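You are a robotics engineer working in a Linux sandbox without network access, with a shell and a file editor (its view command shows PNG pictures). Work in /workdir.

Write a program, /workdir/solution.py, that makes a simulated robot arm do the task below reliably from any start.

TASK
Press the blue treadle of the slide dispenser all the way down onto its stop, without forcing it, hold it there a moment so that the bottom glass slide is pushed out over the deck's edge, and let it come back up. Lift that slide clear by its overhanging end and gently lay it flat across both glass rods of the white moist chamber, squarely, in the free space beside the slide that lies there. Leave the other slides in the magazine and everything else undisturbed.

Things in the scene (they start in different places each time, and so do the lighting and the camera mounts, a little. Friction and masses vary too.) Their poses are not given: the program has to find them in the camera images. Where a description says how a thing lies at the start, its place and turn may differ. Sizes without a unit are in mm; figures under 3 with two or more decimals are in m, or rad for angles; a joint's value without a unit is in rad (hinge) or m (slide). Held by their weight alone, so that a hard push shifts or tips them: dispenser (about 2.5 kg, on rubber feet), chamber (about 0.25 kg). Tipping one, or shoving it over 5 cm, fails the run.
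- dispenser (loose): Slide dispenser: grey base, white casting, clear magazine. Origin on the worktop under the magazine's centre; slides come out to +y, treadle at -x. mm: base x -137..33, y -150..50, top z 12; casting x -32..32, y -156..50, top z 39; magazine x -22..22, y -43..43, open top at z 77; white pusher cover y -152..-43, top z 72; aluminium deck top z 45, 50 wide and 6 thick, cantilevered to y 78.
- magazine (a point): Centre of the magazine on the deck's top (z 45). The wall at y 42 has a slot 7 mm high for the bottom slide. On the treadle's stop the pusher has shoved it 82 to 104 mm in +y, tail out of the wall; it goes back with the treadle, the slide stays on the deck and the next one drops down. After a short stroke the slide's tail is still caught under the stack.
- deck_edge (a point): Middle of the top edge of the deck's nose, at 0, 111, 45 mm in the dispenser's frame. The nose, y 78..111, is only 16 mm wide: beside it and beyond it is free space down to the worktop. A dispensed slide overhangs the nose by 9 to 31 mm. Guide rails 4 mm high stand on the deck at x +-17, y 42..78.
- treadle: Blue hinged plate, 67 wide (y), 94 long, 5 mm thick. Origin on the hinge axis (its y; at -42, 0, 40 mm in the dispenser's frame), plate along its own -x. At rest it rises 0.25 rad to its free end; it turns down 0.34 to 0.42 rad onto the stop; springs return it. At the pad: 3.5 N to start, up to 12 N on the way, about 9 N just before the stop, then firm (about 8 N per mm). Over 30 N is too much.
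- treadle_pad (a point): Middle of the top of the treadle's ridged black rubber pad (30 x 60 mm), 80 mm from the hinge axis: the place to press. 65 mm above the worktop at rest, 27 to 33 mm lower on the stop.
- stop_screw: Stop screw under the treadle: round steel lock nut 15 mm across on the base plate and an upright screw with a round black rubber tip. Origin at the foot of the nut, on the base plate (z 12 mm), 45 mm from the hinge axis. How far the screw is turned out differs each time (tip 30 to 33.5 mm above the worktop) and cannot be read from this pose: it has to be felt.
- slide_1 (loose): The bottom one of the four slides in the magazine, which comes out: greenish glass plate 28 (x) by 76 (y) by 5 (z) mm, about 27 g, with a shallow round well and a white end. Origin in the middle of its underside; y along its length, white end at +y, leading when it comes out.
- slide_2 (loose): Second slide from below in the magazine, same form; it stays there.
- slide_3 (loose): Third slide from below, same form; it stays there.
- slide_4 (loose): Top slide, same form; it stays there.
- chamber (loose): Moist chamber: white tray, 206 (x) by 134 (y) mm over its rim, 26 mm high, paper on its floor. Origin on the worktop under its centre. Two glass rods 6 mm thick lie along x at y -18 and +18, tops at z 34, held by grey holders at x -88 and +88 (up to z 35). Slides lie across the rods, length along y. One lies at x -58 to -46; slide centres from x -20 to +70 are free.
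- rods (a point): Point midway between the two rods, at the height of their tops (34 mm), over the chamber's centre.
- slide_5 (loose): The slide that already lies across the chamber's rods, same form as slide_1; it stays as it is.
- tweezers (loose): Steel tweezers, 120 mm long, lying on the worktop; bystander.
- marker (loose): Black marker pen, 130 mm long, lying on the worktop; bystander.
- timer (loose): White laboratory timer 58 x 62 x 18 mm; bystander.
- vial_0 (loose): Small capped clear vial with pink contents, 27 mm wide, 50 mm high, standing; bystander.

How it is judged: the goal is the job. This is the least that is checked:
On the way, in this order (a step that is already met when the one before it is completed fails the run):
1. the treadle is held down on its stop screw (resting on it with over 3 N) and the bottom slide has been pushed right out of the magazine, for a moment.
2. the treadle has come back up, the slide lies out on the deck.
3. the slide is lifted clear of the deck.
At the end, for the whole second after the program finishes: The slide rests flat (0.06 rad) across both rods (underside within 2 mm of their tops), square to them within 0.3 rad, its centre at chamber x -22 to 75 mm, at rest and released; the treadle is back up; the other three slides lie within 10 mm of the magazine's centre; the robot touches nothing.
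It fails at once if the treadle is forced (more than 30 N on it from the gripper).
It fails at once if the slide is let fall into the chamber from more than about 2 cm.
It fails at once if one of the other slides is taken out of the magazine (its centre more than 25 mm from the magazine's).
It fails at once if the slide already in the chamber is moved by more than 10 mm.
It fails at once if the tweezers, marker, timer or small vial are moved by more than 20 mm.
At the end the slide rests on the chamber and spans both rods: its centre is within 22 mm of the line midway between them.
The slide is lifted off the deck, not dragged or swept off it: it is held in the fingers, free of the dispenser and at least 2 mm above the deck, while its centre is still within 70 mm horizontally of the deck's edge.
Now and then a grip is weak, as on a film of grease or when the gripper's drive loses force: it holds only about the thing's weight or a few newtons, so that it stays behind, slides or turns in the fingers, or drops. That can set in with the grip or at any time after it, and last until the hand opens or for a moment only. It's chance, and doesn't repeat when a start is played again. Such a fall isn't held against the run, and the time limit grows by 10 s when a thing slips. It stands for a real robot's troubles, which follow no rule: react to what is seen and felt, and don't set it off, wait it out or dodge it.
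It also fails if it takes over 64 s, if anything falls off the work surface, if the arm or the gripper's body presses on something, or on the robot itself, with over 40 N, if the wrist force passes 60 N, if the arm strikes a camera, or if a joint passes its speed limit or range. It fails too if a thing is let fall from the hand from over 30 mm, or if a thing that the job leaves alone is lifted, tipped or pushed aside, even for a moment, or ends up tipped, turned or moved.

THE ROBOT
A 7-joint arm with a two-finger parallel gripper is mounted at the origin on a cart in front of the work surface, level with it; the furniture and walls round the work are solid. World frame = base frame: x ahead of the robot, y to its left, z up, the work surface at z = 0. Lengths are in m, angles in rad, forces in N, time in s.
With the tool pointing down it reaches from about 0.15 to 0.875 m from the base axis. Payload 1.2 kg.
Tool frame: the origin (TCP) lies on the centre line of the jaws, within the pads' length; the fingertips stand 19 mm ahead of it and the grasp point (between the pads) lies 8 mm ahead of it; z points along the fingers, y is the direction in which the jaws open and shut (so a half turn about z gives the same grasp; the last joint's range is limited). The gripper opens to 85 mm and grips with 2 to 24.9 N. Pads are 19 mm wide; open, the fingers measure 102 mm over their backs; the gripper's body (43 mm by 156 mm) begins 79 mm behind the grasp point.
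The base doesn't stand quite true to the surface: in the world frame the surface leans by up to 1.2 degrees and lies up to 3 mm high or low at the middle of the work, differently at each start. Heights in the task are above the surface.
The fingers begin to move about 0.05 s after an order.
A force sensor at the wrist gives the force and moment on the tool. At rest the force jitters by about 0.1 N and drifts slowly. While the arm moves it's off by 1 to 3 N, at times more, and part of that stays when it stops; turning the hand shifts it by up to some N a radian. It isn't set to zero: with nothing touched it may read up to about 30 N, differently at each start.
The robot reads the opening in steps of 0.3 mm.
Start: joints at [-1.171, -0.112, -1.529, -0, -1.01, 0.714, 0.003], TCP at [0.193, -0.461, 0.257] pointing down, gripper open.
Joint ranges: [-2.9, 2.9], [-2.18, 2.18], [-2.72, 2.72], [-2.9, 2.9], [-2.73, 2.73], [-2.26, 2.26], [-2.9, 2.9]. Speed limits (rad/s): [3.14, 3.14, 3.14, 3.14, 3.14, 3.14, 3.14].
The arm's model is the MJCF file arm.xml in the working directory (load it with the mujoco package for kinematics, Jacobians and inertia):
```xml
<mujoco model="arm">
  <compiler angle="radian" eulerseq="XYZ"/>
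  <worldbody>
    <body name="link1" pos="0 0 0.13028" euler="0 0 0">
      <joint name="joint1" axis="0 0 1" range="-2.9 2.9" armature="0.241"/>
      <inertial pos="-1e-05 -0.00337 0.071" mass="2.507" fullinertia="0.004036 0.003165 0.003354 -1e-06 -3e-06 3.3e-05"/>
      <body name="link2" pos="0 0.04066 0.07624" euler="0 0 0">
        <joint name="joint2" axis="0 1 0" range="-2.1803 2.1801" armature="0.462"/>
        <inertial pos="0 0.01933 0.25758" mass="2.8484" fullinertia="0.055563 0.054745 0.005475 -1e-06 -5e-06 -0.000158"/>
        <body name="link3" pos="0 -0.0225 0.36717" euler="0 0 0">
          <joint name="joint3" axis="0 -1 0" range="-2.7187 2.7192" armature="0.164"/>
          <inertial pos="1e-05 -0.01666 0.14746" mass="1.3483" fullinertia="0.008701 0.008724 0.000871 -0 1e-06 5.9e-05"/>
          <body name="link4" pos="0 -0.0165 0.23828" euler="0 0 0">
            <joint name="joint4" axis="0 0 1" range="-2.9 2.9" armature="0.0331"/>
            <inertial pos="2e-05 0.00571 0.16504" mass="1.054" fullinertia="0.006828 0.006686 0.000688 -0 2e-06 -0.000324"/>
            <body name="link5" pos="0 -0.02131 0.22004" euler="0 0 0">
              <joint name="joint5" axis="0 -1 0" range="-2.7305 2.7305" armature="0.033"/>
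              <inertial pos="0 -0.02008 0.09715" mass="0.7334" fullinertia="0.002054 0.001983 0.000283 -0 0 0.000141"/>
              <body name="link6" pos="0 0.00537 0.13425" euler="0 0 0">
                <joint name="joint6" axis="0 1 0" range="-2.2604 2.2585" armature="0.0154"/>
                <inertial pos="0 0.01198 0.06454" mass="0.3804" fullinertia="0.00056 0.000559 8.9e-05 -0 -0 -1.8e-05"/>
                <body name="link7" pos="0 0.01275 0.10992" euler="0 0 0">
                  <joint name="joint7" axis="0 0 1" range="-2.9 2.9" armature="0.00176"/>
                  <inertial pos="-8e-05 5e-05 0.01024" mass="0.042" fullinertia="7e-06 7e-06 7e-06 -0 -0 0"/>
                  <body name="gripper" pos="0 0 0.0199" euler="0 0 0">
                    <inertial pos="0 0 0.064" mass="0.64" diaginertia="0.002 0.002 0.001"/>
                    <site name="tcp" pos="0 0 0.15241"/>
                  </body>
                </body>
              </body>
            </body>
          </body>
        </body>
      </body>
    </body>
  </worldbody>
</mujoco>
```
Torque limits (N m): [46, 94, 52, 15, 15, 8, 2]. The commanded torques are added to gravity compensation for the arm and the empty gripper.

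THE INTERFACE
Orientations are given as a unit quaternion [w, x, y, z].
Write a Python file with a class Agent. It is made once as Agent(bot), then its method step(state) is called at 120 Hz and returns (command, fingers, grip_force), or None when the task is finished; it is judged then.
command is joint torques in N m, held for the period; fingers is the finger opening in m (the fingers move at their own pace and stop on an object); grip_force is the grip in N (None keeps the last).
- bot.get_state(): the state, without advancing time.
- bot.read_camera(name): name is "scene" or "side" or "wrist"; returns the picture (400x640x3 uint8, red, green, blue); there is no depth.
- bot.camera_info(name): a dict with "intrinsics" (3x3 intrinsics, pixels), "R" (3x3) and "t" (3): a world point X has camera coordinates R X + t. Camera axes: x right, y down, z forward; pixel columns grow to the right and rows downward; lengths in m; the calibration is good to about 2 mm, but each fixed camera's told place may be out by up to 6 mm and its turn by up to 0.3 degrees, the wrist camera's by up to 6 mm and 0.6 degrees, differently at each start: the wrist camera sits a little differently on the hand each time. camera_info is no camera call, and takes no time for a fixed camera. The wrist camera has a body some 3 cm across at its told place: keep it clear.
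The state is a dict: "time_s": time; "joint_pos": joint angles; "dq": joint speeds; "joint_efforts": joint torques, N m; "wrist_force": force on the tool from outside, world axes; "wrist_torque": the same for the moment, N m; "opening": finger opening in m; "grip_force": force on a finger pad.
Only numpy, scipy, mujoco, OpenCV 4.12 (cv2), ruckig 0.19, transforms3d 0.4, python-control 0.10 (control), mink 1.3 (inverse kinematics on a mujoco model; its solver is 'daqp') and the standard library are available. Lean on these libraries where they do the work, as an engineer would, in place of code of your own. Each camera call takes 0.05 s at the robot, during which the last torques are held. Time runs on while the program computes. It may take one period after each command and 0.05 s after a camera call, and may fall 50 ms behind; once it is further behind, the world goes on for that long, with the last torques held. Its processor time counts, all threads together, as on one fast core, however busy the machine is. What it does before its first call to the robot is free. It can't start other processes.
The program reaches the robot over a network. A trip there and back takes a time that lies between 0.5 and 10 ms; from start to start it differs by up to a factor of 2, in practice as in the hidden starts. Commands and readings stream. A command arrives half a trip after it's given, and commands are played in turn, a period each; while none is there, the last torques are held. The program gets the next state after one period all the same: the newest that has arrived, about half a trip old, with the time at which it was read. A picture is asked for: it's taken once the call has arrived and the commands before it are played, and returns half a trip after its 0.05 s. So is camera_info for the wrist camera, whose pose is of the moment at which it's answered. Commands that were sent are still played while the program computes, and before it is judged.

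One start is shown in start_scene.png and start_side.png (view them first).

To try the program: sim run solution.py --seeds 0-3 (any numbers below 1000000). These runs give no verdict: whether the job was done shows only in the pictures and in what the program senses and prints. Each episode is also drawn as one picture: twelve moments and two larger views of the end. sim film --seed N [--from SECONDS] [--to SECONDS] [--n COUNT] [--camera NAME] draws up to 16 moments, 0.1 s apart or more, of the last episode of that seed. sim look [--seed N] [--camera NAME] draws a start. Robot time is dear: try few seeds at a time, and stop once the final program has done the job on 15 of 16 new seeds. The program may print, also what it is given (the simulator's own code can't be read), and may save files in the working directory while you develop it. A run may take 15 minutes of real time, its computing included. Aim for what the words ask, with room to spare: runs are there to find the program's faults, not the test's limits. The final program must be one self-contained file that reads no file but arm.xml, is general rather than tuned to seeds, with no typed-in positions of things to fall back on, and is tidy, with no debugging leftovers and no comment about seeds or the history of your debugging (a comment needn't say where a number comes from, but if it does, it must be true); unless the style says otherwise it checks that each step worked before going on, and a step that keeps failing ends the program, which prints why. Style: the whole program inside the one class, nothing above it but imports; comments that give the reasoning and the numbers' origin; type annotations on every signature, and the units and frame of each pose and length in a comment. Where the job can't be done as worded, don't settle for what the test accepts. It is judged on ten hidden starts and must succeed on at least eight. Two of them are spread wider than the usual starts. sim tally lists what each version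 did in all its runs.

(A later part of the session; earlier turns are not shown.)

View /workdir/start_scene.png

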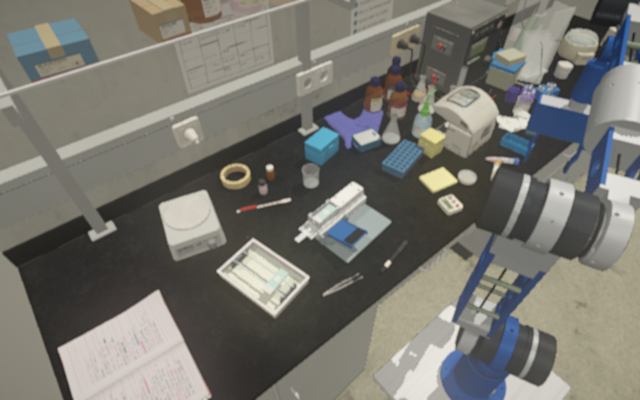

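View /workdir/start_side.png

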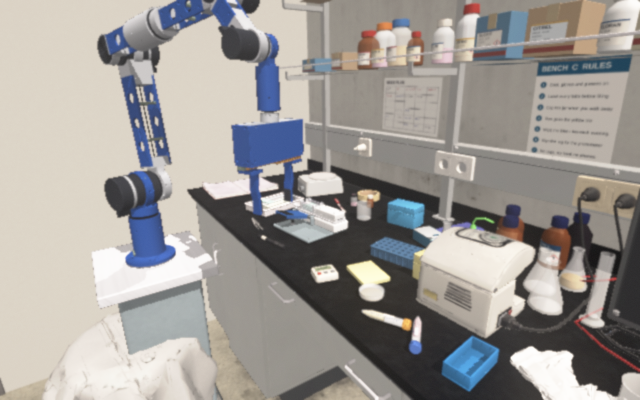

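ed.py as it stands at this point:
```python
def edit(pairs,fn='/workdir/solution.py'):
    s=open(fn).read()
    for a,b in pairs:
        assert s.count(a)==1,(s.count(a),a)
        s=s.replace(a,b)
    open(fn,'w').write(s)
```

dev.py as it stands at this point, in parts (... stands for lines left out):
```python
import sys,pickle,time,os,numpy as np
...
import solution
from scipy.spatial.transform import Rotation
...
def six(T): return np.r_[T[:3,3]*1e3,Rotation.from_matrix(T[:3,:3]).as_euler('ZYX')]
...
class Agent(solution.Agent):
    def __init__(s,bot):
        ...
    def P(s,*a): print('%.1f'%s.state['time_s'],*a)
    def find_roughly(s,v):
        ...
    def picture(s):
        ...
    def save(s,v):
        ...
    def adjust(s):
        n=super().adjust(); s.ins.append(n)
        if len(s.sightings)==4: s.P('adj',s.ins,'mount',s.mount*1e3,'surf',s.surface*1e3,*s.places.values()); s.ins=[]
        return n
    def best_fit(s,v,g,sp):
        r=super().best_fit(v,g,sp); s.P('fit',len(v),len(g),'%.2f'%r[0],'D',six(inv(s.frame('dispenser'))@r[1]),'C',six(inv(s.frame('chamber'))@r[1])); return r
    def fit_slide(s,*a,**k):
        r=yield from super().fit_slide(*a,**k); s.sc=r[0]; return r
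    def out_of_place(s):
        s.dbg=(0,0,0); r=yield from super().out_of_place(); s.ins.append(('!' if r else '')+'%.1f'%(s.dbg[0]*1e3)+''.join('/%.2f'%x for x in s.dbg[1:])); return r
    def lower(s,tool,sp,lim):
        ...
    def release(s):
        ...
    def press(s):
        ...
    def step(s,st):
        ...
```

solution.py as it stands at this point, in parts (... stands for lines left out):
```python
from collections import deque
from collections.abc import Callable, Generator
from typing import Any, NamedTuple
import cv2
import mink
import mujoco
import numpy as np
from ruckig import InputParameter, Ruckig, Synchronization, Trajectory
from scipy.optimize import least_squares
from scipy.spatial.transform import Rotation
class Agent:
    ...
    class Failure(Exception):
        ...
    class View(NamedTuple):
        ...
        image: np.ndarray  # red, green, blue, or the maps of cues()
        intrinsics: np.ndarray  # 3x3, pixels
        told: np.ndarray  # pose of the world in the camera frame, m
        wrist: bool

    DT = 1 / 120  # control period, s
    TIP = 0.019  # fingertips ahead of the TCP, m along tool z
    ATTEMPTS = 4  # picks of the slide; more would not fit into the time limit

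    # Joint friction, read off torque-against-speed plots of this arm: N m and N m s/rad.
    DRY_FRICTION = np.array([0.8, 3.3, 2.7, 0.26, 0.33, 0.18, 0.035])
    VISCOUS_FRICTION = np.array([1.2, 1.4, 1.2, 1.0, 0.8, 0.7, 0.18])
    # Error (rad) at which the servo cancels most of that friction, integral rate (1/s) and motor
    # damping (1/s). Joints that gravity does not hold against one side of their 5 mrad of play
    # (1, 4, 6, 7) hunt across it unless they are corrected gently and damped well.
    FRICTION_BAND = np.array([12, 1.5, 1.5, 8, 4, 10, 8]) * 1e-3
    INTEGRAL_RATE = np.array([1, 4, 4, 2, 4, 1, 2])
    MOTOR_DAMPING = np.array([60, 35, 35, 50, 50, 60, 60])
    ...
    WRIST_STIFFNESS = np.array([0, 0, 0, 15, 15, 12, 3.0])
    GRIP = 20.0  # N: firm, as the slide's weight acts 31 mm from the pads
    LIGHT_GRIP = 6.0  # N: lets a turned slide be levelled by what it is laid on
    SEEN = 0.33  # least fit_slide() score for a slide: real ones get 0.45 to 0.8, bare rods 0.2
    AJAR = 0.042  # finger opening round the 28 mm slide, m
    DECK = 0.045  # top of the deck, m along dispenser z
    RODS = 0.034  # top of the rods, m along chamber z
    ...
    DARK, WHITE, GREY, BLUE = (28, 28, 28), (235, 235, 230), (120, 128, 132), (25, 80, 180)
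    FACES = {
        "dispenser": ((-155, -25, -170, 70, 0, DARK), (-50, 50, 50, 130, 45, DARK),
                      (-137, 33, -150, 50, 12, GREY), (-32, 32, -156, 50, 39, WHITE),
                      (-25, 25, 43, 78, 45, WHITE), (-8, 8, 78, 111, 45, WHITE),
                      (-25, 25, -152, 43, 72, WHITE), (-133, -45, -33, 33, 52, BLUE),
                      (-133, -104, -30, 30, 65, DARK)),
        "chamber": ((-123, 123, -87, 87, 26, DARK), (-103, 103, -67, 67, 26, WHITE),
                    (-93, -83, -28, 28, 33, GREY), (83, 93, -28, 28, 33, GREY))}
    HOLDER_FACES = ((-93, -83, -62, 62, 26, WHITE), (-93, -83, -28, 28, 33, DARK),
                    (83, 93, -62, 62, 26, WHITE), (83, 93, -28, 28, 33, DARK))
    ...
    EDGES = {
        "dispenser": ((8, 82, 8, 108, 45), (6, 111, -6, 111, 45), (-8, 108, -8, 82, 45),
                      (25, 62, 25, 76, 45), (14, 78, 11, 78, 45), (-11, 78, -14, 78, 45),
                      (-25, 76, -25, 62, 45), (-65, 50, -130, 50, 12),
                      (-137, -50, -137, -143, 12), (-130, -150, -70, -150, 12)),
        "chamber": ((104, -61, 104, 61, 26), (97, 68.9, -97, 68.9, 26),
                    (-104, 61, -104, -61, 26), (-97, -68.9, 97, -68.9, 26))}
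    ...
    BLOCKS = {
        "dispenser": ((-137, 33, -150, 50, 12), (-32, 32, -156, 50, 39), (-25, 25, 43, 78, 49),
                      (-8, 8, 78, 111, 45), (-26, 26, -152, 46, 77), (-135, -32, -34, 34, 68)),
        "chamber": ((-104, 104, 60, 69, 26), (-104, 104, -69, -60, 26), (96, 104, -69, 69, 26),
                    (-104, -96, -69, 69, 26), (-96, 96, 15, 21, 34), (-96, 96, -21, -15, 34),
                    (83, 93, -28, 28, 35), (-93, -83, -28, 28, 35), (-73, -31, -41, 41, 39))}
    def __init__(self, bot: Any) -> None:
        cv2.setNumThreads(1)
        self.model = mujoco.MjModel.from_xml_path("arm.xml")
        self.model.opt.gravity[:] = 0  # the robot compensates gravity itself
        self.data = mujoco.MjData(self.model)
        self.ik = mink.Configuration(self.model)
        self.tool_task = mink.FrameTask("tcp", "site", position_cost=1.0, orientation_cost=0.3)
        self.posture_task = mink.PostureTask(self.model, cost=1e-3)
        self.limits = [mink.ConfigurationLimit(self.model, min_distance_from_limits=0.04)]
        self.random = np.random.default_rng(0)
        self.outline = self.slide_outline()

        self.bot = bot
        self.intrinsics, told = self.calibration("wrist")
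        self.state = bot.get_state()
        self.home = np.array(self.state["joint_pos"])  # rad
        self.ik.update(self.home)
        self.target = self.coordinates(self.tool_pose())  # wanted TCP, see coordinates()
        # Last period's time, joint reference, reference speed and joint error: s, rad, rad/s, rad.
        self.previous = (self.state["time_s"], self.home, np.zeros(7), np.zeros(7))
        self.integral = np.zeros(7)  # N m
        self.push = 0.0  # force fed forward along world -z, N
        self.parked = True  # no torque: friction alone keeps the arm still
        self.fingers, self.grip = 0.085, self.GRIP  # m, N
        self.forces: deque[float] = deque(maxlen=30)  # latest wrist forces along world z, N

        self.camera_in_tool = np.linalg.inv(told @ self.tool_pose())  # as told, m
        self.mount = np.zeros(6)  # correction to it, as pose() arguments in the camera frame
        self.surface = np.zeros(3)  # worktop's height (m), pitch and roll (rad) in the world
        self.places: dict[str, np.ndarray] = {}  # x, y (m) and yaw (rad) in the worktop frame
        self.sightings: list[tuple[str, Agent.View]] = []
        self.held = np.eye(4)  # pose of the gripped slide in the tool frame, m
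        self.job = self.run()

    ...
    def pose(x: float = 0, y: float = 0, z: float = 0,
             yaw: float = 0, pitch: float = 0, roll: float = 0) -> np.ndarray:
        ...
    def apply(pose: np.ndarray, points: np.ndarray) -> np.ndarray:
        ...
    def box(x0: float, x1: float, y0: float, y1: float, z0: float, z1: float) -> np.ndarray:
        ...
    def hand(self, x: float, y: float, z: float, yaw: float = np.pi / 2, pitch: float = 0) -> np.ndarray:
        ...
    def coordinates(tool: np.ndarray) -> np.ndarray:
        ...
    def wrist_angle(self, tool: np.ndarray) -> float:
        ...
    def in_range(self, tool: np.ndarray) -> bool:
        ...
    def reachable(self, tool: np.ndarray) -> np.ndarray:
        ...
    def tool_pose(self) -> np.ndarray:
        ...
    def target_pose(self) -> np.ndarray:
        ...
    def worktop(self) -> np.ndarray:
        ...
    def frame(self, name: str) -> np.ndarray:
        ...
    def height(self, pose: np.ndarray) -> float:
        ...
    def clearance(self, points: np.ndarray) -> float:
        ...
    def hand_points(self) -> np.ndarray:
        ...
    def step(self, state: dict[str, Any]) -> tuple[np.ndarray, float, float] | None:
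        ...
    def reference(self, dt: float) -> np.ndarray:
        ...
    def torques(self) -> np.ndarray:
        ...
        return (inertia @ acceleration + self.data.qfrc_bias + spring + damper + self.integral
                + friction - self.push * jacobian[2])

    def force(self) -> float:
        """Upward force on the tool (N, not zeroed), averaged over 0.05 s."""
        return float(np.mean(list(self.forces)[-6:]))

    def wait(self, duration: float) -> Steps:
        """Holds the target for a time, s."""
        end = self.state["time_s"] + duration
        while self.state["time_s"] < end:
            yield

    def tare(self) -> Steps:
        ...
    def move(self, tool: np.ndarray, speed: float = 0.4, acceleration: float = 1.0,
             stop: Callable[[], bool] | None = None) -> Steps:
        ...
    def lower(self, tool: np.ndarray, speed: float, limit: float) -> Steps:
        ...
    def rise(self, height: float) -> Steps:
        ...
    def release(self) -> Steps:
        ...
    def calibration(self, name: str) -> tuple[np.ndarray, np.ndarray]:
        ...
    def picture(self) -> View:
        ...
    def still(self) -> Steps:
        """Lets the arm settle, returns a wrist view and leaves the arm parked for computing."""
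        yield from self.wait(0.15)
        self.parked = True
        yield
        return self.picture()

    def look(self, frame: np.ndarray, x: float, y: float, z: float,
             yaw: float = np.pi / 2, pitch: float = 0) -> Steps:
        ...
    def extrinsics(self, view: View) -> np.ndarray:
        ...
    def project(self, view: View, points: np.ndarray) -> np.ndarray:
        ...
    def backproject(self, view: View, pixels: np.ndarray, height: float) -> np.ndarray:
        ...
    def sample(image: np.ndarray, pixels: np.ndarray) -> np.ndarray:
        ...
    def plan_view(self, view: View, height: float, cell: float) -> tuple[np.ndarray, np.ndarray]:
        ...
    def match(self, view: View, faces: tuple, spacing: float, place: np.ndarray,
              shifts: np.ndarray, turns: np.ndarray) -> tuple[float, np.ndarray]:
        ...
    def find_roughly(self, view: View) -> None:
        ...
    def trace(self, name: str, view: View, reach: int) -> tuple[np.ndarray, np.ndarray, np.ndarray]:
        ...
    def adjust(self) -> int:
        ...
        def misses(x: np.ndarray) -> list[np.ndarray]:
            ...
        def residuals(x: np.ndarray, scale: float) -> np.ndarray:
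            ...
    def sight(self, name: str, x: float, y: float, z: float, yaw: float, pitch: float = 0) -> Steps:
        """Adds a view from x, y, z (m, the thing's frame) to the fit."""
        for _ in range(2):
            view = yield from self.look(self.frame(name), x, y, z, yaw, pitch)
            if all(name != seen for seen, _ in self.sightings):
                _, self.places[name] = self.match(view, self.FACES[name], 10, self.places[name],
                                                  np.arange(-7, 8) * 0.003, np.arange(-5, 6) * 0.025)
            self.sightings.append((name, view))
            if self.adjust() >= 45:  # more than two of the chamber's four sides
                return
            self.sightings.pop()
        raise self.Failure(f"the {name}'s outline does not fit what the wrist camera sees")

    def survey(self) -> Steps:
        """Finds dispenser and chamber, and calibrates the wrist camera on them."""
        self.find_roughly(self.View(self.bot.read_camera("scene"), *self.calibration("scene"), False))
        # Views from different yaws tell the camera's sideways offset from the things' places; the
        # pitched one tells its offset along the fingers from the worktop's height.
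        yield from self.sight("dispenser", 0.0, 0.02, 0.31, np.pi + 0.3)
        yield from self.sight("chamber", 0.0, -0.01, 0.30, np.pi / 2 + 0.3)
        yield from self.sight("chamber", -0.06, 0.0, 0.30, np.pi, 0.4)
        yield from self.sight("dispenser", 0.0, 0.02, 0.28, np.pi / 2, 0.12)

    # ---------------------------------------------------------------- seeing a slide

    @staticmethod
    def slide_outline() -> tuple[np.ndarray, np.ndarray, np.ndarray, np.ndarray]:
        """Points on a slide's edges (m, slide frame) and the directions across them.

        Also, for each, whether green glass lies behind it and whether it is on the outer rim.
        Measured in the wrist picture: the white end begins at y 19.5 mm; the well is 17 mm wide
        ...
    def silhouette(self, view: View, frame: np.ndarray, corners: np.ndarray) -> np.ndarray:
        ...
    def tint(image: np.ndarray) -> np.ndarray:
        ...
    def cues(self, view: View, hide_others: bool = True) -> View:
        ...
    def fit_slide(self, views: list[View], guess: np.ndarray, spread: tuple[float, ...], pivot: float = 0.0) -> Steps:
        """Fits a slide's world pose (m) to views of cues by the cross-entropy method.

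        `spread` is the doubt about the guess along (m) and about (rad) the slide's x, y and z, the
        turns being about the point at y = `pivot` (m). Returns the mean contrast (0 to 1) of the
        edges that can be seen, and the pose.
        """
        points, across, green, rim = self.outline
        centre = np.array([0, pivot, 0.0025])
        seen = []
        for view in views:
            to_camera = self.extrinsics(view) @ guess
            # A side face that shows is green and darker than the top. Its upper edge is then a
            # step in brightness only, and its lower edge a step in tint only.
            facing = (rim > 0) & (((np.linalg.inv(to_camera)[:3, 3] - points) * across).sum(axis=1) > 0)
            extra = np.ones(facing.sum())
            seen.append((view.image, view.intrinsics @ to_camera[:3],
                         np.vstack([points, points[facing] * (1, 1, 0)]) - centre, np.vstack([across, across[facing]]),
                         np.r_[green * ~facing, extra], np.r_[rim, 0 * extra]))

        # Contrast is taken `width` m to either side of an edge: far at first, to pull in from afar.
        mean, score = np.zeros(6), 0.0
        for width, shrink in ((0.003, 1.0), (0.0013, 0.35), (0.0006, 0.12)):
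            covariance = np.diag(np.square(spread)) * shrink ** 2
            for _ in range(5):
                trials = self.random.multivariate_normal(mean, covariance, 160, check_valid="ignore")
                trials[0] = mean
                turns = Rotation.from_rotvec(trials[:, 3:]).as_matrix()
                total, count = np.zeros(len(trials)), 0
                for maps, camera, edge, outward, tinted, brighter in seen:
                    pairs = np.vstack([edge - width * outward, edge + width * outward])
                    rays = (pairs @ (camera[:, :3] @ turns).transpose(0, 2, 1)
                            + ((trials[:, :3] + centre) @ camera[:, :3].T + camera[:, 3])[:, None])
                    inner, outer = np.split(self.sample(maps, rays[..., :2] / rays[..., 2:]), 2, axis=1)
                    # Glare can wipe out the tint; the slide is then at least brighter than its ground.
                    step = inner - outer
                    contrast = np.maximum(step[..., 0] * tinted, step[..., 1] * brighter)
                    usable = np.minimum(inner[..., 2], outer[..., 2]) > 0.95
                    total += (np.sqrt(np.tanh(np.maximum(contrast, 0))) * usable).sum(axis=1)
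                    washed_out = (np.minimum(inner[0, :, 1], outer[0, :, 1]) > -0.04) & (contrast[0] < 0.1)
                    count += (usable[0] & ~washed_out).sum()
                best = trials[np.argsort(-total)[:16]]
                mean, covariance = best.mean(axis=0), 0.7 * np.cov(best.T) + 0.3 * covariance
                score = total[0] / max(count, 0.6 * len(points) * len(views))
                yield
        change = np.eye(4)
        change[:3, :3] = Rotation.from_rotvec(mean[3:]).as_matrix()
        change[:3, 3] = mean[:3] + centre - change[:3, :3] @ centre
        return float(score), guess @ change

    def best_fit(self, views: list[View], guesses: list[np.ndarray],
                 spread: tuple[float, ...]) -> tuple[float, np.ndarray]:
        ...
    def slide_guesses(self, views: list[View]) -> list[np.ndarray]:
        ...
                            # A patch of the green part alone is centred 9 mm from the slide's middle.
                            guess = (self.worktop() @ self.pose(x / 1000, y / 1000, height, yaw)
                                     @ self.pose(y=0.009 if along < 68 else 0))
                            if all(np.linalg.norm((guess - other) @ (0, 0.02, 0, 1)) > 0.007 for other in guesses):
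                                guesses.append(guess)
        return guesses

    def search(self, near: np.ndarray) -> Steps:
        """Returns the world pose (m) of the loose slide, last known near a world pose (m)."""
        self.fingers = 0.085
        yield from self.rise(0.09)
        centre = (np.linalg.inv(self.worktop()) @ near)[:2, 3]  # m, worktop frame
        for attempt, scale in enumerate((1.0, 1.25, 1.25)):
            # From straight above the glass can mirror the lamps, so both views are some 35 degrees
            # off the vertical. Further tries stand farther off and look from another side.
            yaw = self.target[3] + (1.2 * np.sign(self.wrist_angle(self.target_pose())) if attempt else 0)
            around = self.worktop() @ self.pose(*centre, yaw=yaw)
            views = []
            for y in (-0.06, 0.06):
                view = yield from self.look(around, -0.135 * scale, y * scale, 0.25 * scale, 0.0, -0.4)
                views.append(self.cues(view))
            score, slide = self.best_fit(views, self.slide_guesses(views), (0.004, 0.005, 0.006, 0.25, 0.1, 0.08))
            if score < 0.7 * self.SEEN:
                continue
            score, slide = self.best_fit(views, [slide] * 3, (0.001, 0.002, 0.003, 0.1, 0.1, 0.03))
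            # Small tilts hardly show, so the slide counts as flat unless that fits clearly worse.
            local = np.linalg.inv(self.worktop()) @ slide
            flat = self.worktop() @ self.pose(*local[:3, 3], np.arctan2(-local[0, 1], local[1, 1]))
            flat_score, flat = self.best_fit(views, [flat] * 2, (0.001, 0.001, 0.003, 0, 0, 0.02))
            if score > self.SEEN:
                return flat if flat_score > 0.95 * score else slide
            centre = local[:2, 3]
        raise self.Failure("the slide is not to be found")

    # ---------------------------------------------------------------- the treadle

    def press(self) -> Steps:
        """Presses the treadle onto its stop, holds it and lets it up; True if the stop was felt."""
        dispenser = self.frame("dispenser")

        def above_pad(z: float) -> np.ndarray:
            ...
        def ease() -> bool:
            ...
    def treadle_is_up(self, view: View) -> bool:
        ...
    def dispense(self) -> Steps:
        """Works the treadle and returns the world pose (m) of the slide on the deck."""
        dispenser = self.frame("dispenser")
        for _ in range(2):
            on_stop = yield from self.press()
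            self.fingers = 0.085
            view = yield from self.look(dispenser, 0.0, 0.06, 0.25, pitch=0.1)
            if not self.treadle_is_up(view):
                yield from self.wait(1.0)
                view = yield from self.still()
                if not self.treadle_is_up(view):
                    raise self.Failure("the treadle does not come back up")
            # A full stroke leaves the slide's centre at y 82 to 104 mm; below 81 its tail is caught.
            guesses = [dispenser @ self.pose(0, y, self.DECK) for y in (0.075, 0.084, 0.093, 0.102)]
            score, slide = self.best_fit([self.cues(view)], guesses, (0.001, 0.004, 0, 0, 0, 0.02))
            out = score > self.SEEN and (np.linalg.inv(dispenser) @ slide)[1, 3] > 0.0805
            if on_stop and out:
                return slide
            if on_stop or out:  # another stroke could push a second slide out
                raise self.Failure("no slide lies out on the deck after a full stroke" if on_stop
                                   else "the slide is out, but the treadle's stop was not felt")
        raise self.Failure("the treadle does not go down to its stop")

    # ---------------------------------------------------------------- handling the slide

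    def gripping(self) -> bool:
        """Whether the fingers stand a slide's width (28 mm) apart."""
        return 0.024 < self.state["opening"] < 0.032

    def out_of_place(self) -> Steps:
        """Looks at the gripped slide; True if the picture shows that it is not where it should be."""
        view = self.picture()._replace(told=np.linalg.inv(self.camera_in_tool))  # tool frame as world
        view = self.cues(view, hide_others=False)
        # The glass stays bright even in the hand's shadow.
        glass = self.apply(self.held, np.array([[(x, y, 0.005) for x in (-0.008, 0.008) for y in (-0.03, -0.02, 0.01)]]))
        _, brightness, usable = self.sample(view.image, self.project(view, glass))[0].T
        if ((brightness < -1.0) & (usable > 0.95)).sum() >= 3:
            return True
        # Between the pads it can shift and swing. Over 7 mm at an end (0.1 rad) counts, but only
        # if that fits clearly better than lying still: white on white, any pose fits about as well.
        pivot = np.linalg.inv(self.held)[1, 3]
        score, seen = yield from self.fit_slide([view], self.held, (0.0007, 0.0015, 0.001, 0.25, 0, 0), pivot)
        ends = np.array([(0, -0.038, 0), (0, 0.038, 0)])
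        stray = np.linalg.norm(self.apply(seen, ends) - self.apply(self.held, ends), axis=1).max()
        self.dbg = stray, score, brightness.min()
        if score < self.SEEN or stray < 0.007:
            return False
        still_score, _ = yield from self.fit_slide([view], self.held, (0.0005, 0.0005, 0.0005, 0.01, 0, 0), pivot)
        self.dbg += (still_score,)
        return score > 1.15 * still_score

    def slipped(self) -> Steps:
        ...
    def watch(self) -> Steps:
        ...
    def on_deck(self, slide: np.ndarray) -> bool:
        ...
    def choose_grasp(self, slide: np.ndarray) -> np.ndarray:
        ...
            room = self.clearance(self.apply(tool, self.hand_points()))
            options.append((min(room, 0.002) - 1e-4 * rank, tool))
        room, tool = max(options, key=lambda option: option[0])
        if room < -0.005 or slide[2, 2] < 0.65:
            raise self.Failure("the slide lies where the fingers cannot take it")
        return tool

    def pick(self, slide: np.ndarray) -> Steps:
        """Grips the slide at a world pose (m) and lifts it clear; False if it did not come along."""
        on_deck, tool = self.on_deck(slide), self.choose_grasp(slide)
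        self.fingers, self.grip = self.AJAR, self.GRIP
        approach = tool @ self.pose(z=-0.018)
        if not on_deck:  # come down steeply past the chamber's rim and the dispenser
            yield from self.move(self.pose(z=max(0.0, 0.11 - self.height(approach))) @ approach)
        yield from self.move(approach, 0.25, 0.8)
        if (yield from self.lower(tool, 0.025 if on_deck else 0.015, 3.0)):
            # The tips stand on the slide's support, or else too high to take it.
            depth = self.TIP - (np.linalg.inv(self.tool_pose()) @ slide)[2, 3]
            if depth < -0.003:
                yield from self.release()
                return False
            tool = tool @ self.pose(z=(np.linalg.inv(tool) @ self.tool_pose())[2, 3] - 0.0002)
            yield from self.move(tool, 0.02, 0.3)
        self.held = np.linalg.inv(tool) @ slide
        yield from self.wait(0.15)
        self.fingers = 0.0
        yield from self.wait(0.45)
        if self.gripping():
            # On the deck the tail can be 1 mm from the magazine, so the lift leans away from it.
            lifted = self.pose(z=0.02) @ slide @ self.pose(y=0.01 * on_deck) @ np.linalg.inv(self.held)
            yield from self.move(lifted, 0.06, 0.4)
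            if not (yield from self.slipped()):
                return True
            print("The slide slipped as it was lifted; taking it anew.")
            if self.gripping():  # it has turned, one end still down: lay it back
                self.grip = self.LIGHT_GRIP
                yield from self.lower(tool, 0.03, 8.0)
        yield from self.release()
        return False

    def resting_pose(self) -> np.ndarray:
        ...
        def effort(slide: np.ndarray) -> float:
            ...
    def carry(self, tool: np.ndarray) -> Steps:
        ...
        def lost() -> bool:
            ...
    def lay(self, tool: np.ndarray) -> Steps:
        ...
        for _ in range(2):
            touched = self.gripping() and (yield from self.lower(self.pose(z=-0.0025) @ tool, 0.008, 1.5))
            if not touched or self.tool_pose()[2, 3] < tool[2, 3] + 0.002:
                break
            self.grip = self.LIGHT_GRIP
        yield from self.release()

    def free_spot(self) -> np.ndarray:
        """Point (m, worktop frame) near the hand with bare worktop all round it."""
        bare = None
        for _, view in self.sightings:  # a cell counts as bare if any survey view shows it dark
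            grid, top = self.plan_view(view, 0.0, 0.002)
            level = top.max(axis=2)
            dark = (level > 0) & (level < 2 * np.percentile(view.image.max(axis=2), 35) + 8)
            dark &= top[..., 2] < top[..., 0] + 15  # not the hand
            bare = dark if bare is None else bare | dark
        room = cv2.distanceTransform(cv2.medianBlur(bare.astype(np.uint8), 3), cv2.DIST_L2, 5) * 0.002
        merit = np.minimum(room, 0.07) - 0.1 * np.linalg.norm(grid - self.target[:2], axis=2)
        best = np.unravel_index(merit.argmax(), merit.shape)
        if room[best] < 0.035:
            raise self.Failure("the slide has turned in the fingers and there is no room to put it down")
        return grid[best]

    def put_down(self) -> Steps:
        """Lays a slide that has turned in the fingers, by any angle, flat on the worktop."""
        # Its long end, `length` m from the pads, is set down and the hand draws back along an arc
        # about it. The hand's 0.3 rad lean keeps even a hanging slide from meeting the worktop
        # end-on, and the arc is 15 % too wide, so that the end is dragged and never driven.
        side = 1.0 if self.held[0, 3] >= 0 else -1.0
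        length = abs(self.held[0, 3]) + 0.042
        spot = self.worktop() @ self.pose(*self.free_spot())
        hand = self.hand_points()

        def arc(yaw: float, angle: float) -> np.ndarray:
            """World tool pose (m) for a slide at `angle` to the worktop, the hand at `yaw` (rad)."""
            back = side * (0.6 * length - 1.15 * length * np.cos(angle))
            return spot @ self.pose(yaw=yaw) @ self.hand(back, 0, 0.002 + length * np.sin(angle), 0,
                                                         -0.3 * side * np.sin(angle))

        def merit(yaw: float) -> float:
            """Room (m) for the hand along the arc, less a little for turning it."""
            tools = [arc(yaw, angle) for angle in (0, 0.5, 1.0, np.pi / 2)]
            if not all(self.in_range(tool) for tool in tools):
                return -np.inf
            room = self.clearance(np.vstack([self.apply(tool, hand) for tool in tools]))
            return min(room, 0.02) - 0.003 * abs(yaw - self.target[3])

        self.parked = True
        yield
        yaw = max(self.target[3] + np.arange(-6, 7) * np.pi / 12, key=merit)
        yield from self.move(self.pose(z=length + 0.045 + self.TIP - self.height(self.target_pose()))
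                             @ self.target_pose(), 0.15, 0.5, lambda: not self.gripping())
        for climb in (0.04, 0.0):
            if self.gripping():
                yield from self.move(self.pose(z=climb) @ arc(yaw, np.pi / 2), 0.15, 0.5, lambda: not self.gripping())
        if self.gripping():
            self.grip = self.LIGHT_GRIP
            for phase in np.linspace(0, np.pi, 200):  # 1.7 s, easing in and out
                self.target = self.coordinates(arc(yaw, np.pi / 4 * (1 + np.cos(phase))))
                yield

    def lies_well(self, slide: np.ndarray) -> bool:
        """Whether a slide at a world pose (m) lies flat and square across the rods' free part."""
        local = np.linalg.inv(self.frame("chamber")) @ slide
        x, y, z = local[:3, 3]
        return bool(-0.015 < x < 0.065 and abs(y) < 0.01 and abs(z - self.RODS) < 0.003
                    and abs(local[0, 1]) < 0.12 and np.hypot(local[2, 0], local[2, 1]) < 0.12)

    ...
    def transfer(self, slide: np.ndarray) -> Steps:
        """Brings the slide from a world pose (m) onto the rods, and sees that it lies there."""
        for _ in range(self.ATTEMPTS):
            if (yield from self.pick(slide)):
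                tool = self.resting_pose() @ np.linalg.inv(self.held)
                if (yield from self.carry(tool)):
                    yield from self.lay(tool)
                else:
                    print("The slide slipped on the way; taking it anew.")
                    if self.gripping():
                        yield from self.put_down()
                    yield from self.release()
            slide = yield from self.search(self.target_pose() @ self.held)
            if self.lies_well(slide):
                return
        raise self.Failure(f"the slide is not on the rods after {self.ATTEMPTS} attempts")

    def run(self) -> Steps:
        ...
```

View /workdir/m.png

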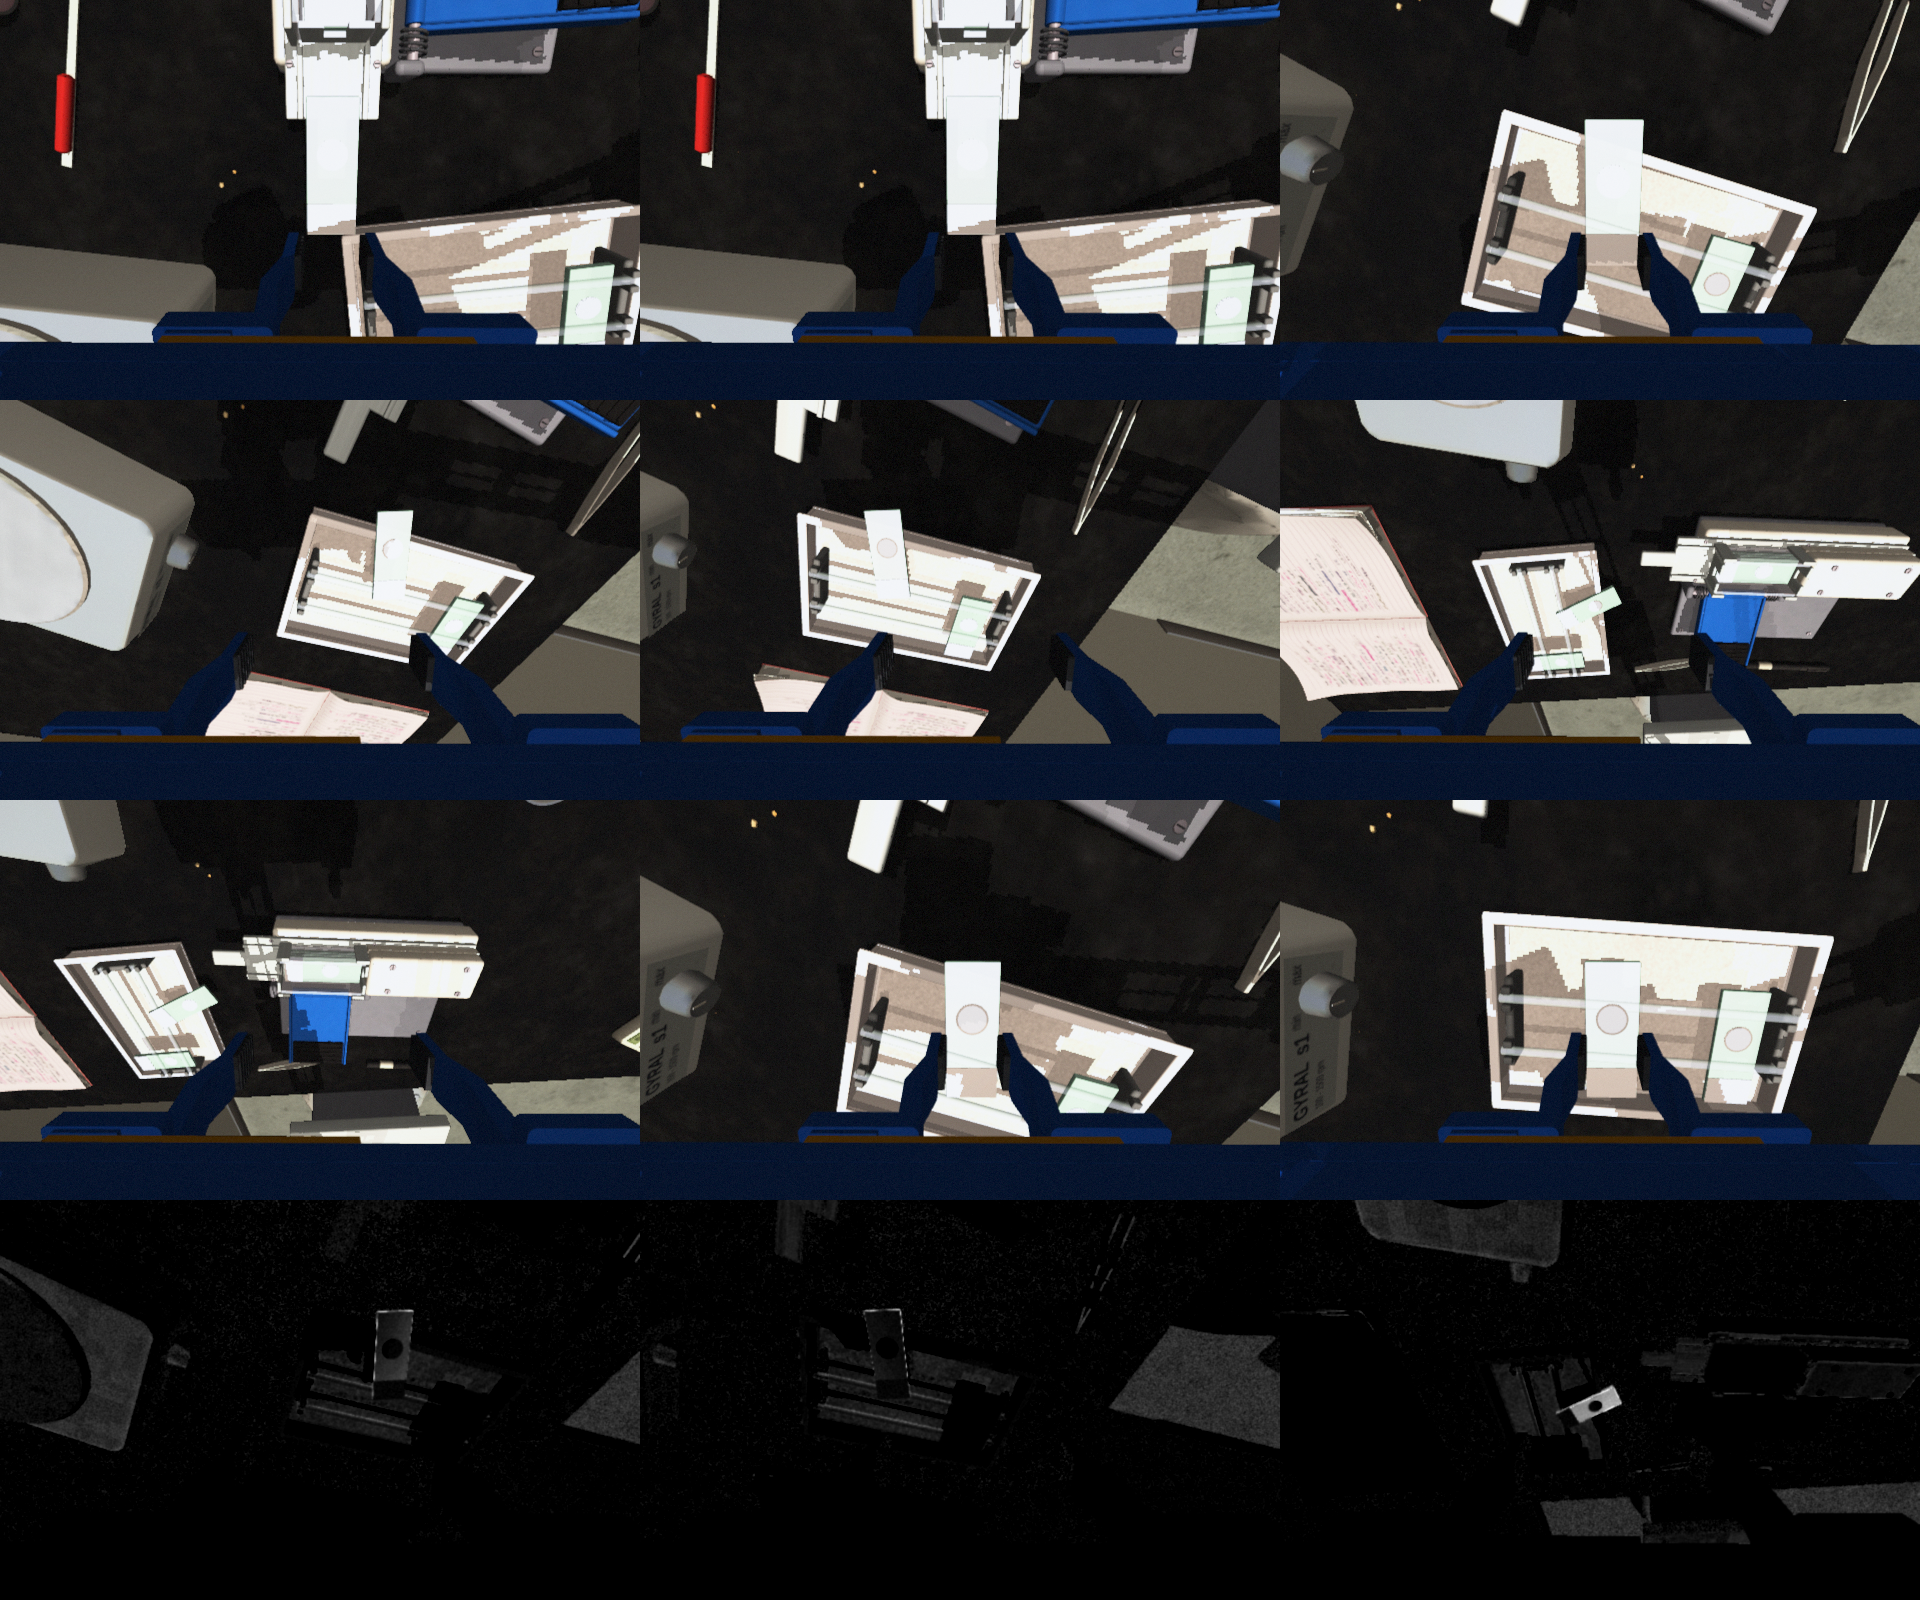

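```bash
cd /workdir; python - <<'E'
import pickle,cv2,numpy as np
S,_=pickle.load(open('d/p1.pkl','rb'));o=[]
for s in S[:2]:
    i=s['info'];im=cv2.resize(s['im'][...,::-1],None,fx=1.5,fy=1.5)
    for x,z,c in ((.75,.5,(0,0,255)),(.8,.5,(0,255,0)),(.75,.55,(255,0,0)),(.85,.45,(0,255,255))):
        for y in np.arange(-.7,.7,.05):
            p=i['intrinsics']@(i['R']@[x,y,z]+i['t']);cv2.circle(im,tuple((p[:2]/p[2]*1.5).astype(int).tolist()),2,c,-1)
    o.append(im)
cv2.imwrite('m.png',np.hstack(o))
E
```

View /workdir/m.png

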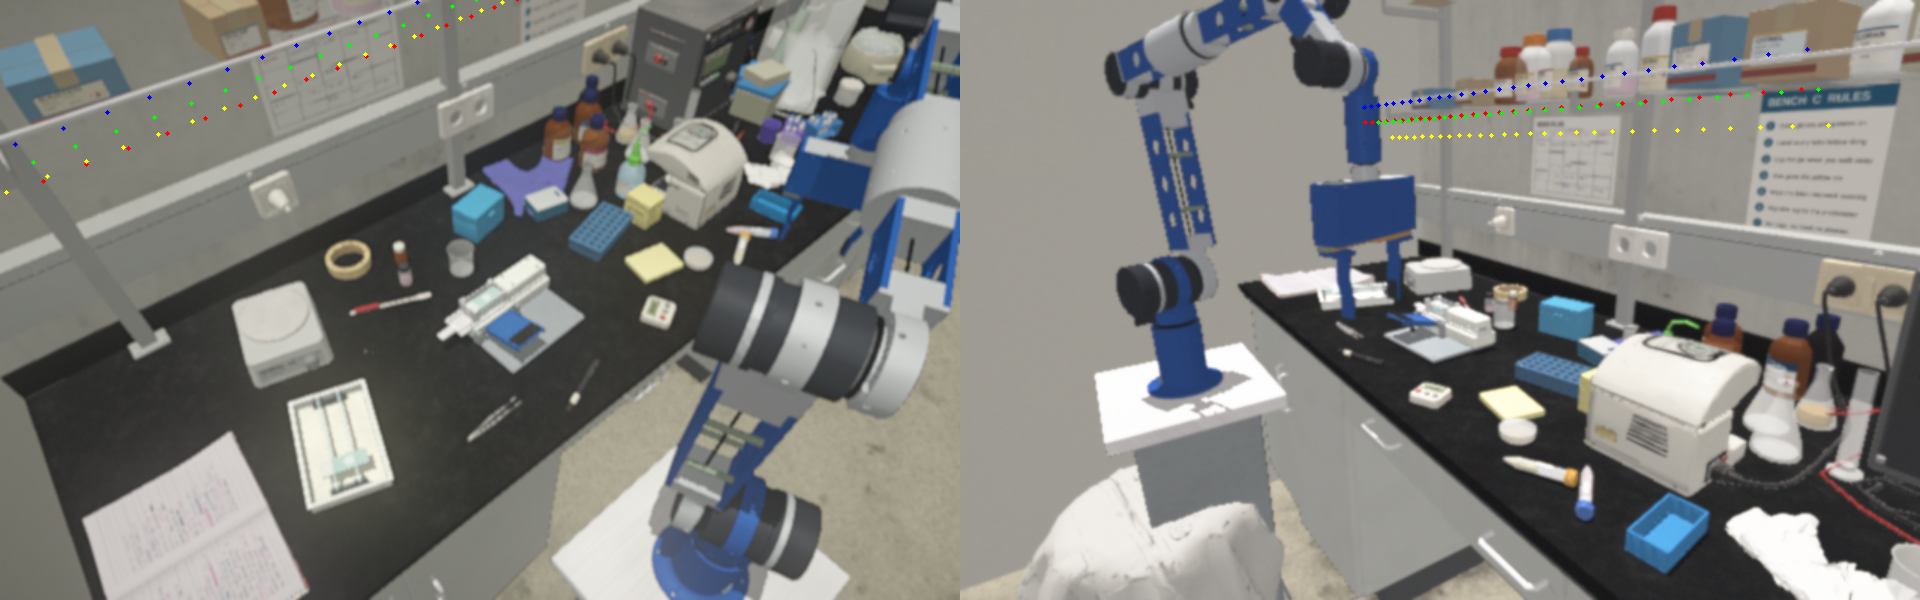

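```bash
cd /workdir; python - <<'E'
from ed import edit
s=open('solution.py').read()
def seg(a,b): i=s.index(a); return s[i:s.index(b,i)]
edit([
(seg("    SEEN = ","    AJAR"),""),
("    ATTEMPTS = 4  # picks of the slide; more would not fit into the time limit\n","    ATTEMPTS = 4  # picks of the slide; more would not fit into the time limit\n"),
("        self.job = self.run()","        self.time_limit = 64.0  # s; grows by 10 s with each slip\n        self.job = self.run()"),
(seg("        # Views from different yaws","\n    # ---------------------------------------------------------------- seeing"),
'''        # Views from different yaws tell the camera's sideways offset from the things' places. The
        # pitched ones tell its offset along the fingers from the worktop's height, and, standing
        # far apart, its roll from the things' yaws.
        yield from self.sight("dispenser", 0.0, 0.02, 0.31, np.pi + 0.3)
        yield from self.sight("chamber", 0.07, -0.13, 0.27, np.pi / 2 + 0.2, -0.3)
        yield from self.sight("chamber", -0.06, 0.04, 0.30, np.pi, 0.4)
        yield from self.sight("dispenser", 0.0, 0.02, 0.28, np.pi / 2, 0.12)
'''),
("if self.adjust() >= 45:  # more than two of the chamber's four sides","if self.adjust() >= 42:  # more than two of the chamber's sides, at 20 points each"),
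('''                    washed_out = (np.minimum(inner[0, :, 1], outer[0, :, 1]) > -0.04) & (contrast[0] < 0.1)
                    count += (usable[0] & ~washed_out).sum()
''','''                    count += usable[0].sum()
'''),
("0.6 * len(points) * len(views)","0.8 * len(points) * len(views)"),
(seg("    def search(","    # ---------------------------------------------------------------- the treadle"),
'''    def locate(self, views: list[View], near: np.ndarray) -> tuple[float, np.ndarray]:
        """Score and world pose (m) of the loose slide in views of cues; it was last at `near`."""
        x, y = (np.linalg.inv(self.worktop()) @ near)[:2, 3]
        heading = np.arctan2(-near[0, 1], near[1, 1])
        guesses = [self.worktop() @ self.pose(x, y, height, heading) for height in (0.0, self.RODS, self.DECK)]
        guesses += sorted(self.slide_guesses(views), key=lambda guess: np.linalg.norm((guess - near)[:2, 3]))[:24]
        # On white paper the white end hardly shows and the green part is almost symmetric, so a
        # slide counts as turned end for end only if that fits clearly better.
        fits = []
        for sign in (1, -1):
            group = [guess for guess in guesses if sign * guess[:2, 1] @ near[:2, 1] > 0]
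            if group:
                _, slide = self.best_fit(views, group, (0.004, 0.005, 0.006, 0.25, 0.1, 0.08))
                fits.append(self.best_fit(views, [slide] * 2, (0.001, 0.002, 0.003, 0.1, 0.1, 0.03)))
        score, slide = fits[-1] if fits[-1][0] > 1.06 * fits[0][0] else fits[0]
        # Small tilts hardly show either, so it counts as flat unless that fits clearly worse.
        local = np.linalg.inv(self.worktop()) @ slide
        flat = self.worktop() @ self.pose(*local[:3, 3], np.arctan2(-local[0, 1], local[1, 1]))
        flat_score, flat = self.best_fit(views, [flat] * 2, (0.001, 0.001, 0.003, 0, 0, 0.02))
        return score, flat if flat_score > 0.96 * score else slide

    def search(self, near: np.ndarray) -> Steps:
        """Returns the world pose (m) of the loose slide, last known at the world pose `near` (m)."""
        self.fingers = 0.085
        yield from self.rise(0.09)
        centre = (np.linalg.inv(self.worktop()) @ near)[:2, 3]  # m, worktop frame
        turn = 1.2 * np.sign(self.wrist_angle(self.target_pose()))  # rad, into joint 7's range
        for yaw in self.target[3] + turn * np.arange(3):
            self.need_time(6.0, "look for the slide")
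            # From straight above the glass can mirror the lamps, so both views are some 35 degrees
            # off the vertical, and low enough for the wrist to pass under the shelf. Further tries
            # look from other sides.
            around = self.worktop() @ self.pose(*centre, yaw=yaw)
            views = []
            for y in (-0.06, 0.06):
                views.append(self.cues((yield from self.look(around, -0.135, y, 0.255, 0.0, -0.4))))
            score, slide = self.locate(views, near)
            if score > 0.38:  # slides score about 0.5 and more here, other things up to about 0.3
                return slide
        raise self.Failure("the slide is not to be found")

'''),
("out = score > self.SEEN and","out = score > 0.25 and"),
("if score < self.SEEN or stray","if score < 0.28 or stray"),
("    def wait(self",'''    def need_time(self, duration: float, purpose: str) -> None:
        """Gives up rather than begin something (s long) that would overrun the time limit."""
        if self.state["time_s"] + duration > self.time_limit:
            raise self.Failure(f"there is no time left to {purpose}")

    def wait(self'''),
(seg("            yield from self.move(tool, 0.02, 0.3)\n","            # On the deck the tail"),
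'''            yield from self.move(tool, 0.02, 0.3)
            slide = self.pose(z=-depth) @ slide  # touch gives its height better than sight
        self.held = np.linalg.inv(tool) @ slide
        yield from self.wait(0.15)
        yield from self.close()
        if self.gripping():
'''),
("    def pick(self",'''    def close(self) -> Steps:
        """Closes the fingers; if they meet the slide but press only feebly, grips once more."""
        self.fingers = 0.0
        yield from self.wait(0.45)
        if self.gripping() and self.state["grip_force"] < self.grip / 2:
            print("The grip is weak; closing the fingers anew.")
            self.fingers = self.AJAR
            yield from self.wait(0.4)
            self.fingers = 0.0
            yield from self.wait(0.45)

    def pick(self'''),
('''            print("The slide slipped as it was lifted; taking it anew.")
            if self.gripping():  # it has''','''            print("The slide slipped as it was lifted; taking it anew.")
            self.time_limit += 10
            if self.gripping():  # it has'''),
(seg("        for _ in range(2):\n            touched","    def free_spot"),
'''        if self.gripping() and (yield from self.lower(self.pose(z=-0.0025) @ tool, 0.008, 1.5)):
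            if self.tool_pose()[2, 3] > tool[2, 3] + 0.003:  # too early to be both rods
                self.grip = self.LIGHT_GRIP
                yield from self.lower(self.pose(z=0.001) @ tool, 0.008, 3.0)
        yield from self.release()

'''),
("abs(y) < 0.01 and abs(z - self.RODS) < 0.003","abs(y) < 0.012 and abs(z - self.RODS) < 0.005"),
('''            if (yield from self.pick(slide)):''','''            self.need_time(13.0, "move the slide")
            if (yield from self.pick(slide)):'''),
('''                    if self.gripping():
                        yield from self.put_down()
''','''                    self.time_limit += 10
                    yield from self.put_down()
'''),
(seg("        self.parked = True\n        yield\n        yaw = max","    def lies_well"),
'''        yaw = max(self.target[3] + np.arange(-6, 7) * np.pi / 12, key=merit)
        over = self.pose(z=0.04) @ arc(yaw, np.pi / 2)  # a hanging slide clears the chamber at this height
        for tool in (self.pose(z=over[2, 3] - self.target[2]) @ self.target_pose(), over, arc(yaw, np.pi / 2)):
            if (yield from self.move(tool, 0.15, 0.5, self.empty)):
                return
        self.grip = self.LIGHT_GRIP
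        for phase in np.linspace(0, np.pi, 200):  # 1.7 s, easing in and out
            self.target = self.coordinates(arc(yaw, np.pi / 4 * (1 + np.cos(phase))))
            yield

'''),
('''        """Lays a slide that has turned in the fingers, by any angle, flat on the worktop."""
''','''        """Lays a slide that has turned in the fingers, by any angle, flat on the worktop."""
        yield from self.wait(0.2)
        if self.empty():
            return
        self.parked = True
        yield
'''),
("    def out_of_place(",'''    def empty(self) -> bool:
        """Whether the fingers have closed past even a slide's 5 mm thickness."""
        return self.state["opening"] < 0.003

    def out_of_place('''),
])
edit([(seg2:="    def best_fit(s,v,g,sp):\n        r=super().best_fit(v,g,sp); s.P('fit',len(v),len(g),","    def best_fit(s,v,g,sp):\n        r=super().best_fit(v,g,sp)\n        if len(v)==1: s.P('deck %.2f'%r[0],six(inv(s.frame('dispenser'))@r[1]))\n        return r\n    def locate(s,v,g):\n        r=super().locate(v,g); s.P('fit',")],'dev.py')
E
sim run dev.py --seeds 6-9
```

```text
seed 6: ran (29.17 s, 1.25 s of it while the program computed)
  peaks (forces smoothed over 0.04 s; joint_speed as a share of its limit): {'wrist_N': 16.78, 'joint_speed': 0.58}
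  printed:
    tag 25358_21086
    8.1 adj [98, 55, 75, 81] mount [ 2.945  2.092 -1.48   0.432 -6.037 -2.652] surf [10.533 13.269  3.907] [ 0.532 -0.15   0.13 ] [0.413 0.17  0.192]
    14.4 press True touch 66.5 bottom 33.4 Fmax 17.3 t>14 0.86
    15.5 deck 0.59 [ 0.201 98.165 45.    -0.011  0.     0.   ]
    23.0 lower 0.008 True slide z 33.7 tips 31.7
    23.0 release 3.5/0.53/-0.01 1.0/0.61/-0.01 1.5/0.59/-0.01 1.6/0.64/-0.01 2.6/0.53/-0.01 2.5/0.44/-0.02
    27.0 fit 0.54 D [-51.46  334.828  36.079   0.078   0.      0.   ] C [25.293  0.043 36.079  0.016  0.     0.   ]
    Done: the slide lies across both rods.
seed 7: ran (28.74 s, 1.21 s of it while the program computed)
  peaks (forces smoothed over 0.04 s; joint_speed as a share of its limit): {'wrist_N': 16.85, 'joint_speed': 0.47}
  printed:
    tag 16682_21086
    8.2 adj [99, 56, 74, 81] mount [-0.982  1.644  1.465 -2.219 -0.988 -3.586] surf [-2.629 -8.617 16.287] [ 0.592  0.061 -0.159] [ 0.455  0.295 -0.217]
    14.6 press True touch 66.4 bottom 32.6 Fmax 17.2 t>14 0.86
    15.7 deck 0.71 [ 0.475 99.989 45.    -0.003  0.    -0.   ]
    22.6 lower 0.008 True slide z 33.7 tips 31.6
    22.6 release 0.9/0.62/-0.03 1.1/0.72/-0.03 1.2/0.74/-0.03 2.2/0.67/-0.02 2.0/0.57/-0.01
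    26.6 fit 0.61 D [-146.858  209.698   34.857   -0.055    0.       0.   ] C [25.216  1.588 34.857  0.003  0.     0.   ]
    Done: the slide lies across both rods.
seed 8: ran (28.64 s, 1.41 s of it while the program computed)
  peaks (forces smoothed over 0.04 s; joint_speed as a share of its limit): {'wrist_N': 16.65, 'joint_speed': 0.48}
  printed:
    tag 121219_21086
    8.2 adj [96, 57, 74, 81] mount [-0.665  3.673  2.424  7.289 -2.339  1.576] surf [ 5.717  9.047 -2.58 ] [0.626 0.106 0.178] [0.489 0.309 0.2  ]
    14.4 press True touch 65.8 bottom 35.3 Fmax 17.0 t>14 0.87
    15.5 deck 0.60 [ 0.235 89.575 45.    -0.003  0.     0.   ]
    22.3 lower 0.008 True slide z 33.7 tips 31.7
    22.3 release 0.6/0.55/-0.01 1.5/0.54/-0.01 2.2/0.54/-0.01 5.6/0.53/-0.01 1.3/0.45/-0.02
    26.2 fit 0.53 D [-74.593 225.916  35.615   0.022   0.      0.   ] C [24.766  1.463 35.615  0.     0.     0.   ]
    Done: the slide lies across both rods.
seed 9: ran (28.73 s, 1.23 s of it while the program computed)
  peaks (forces smoothed over 0.04 s; joint_speed as a share of its limit): {'wrist_N': 17.01, 'joint_speed': 0.49}
  printed:
    tag 112868_21086
    8.1 adj [98, 57, 74, 81] mount [ 3.171  2.665  1.158  3.679 -1.929  7.1  ] surf [ 7.009 13.394 -6.892] [ 0.605 -0.088  0.175] [ 0.578  0.155 -0.238]
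    14.6 press True touch 66.5 bottom 31.3 Fmax 17.0 t>14 0.86
    15.7 deck 0.63 [  0.371 104.859  45.     -0.002   0.      0.   ]
    22.6 lower 0.008 True slide z 33.7 tips 31.7
    22.6 release 3.1/0.60/-0.03 3.4/0.61/-0.03 3.4/0.62/-0.03 5.5/0.60/-0.02 3.7/0.59/-0.07
    26.5 fit 0.55 D [ 39.528 234.914  35.527  -0.406   0.      0.   ] C [25.01   0.619 35.527  0.007  0.    -0.   ]
    Done: the slide lies across both rods.
seed 6 drawn, picture: /workdir/pics/film_17_6.png
seed 7 drawn, picture: /workdir/pics/film_17_7.png
seed 8 drawn, picture: /workdir/pics/film_17_8.png
seed 9 drawn, picture: /workdir/pics/film_17_9.png
4 run
```

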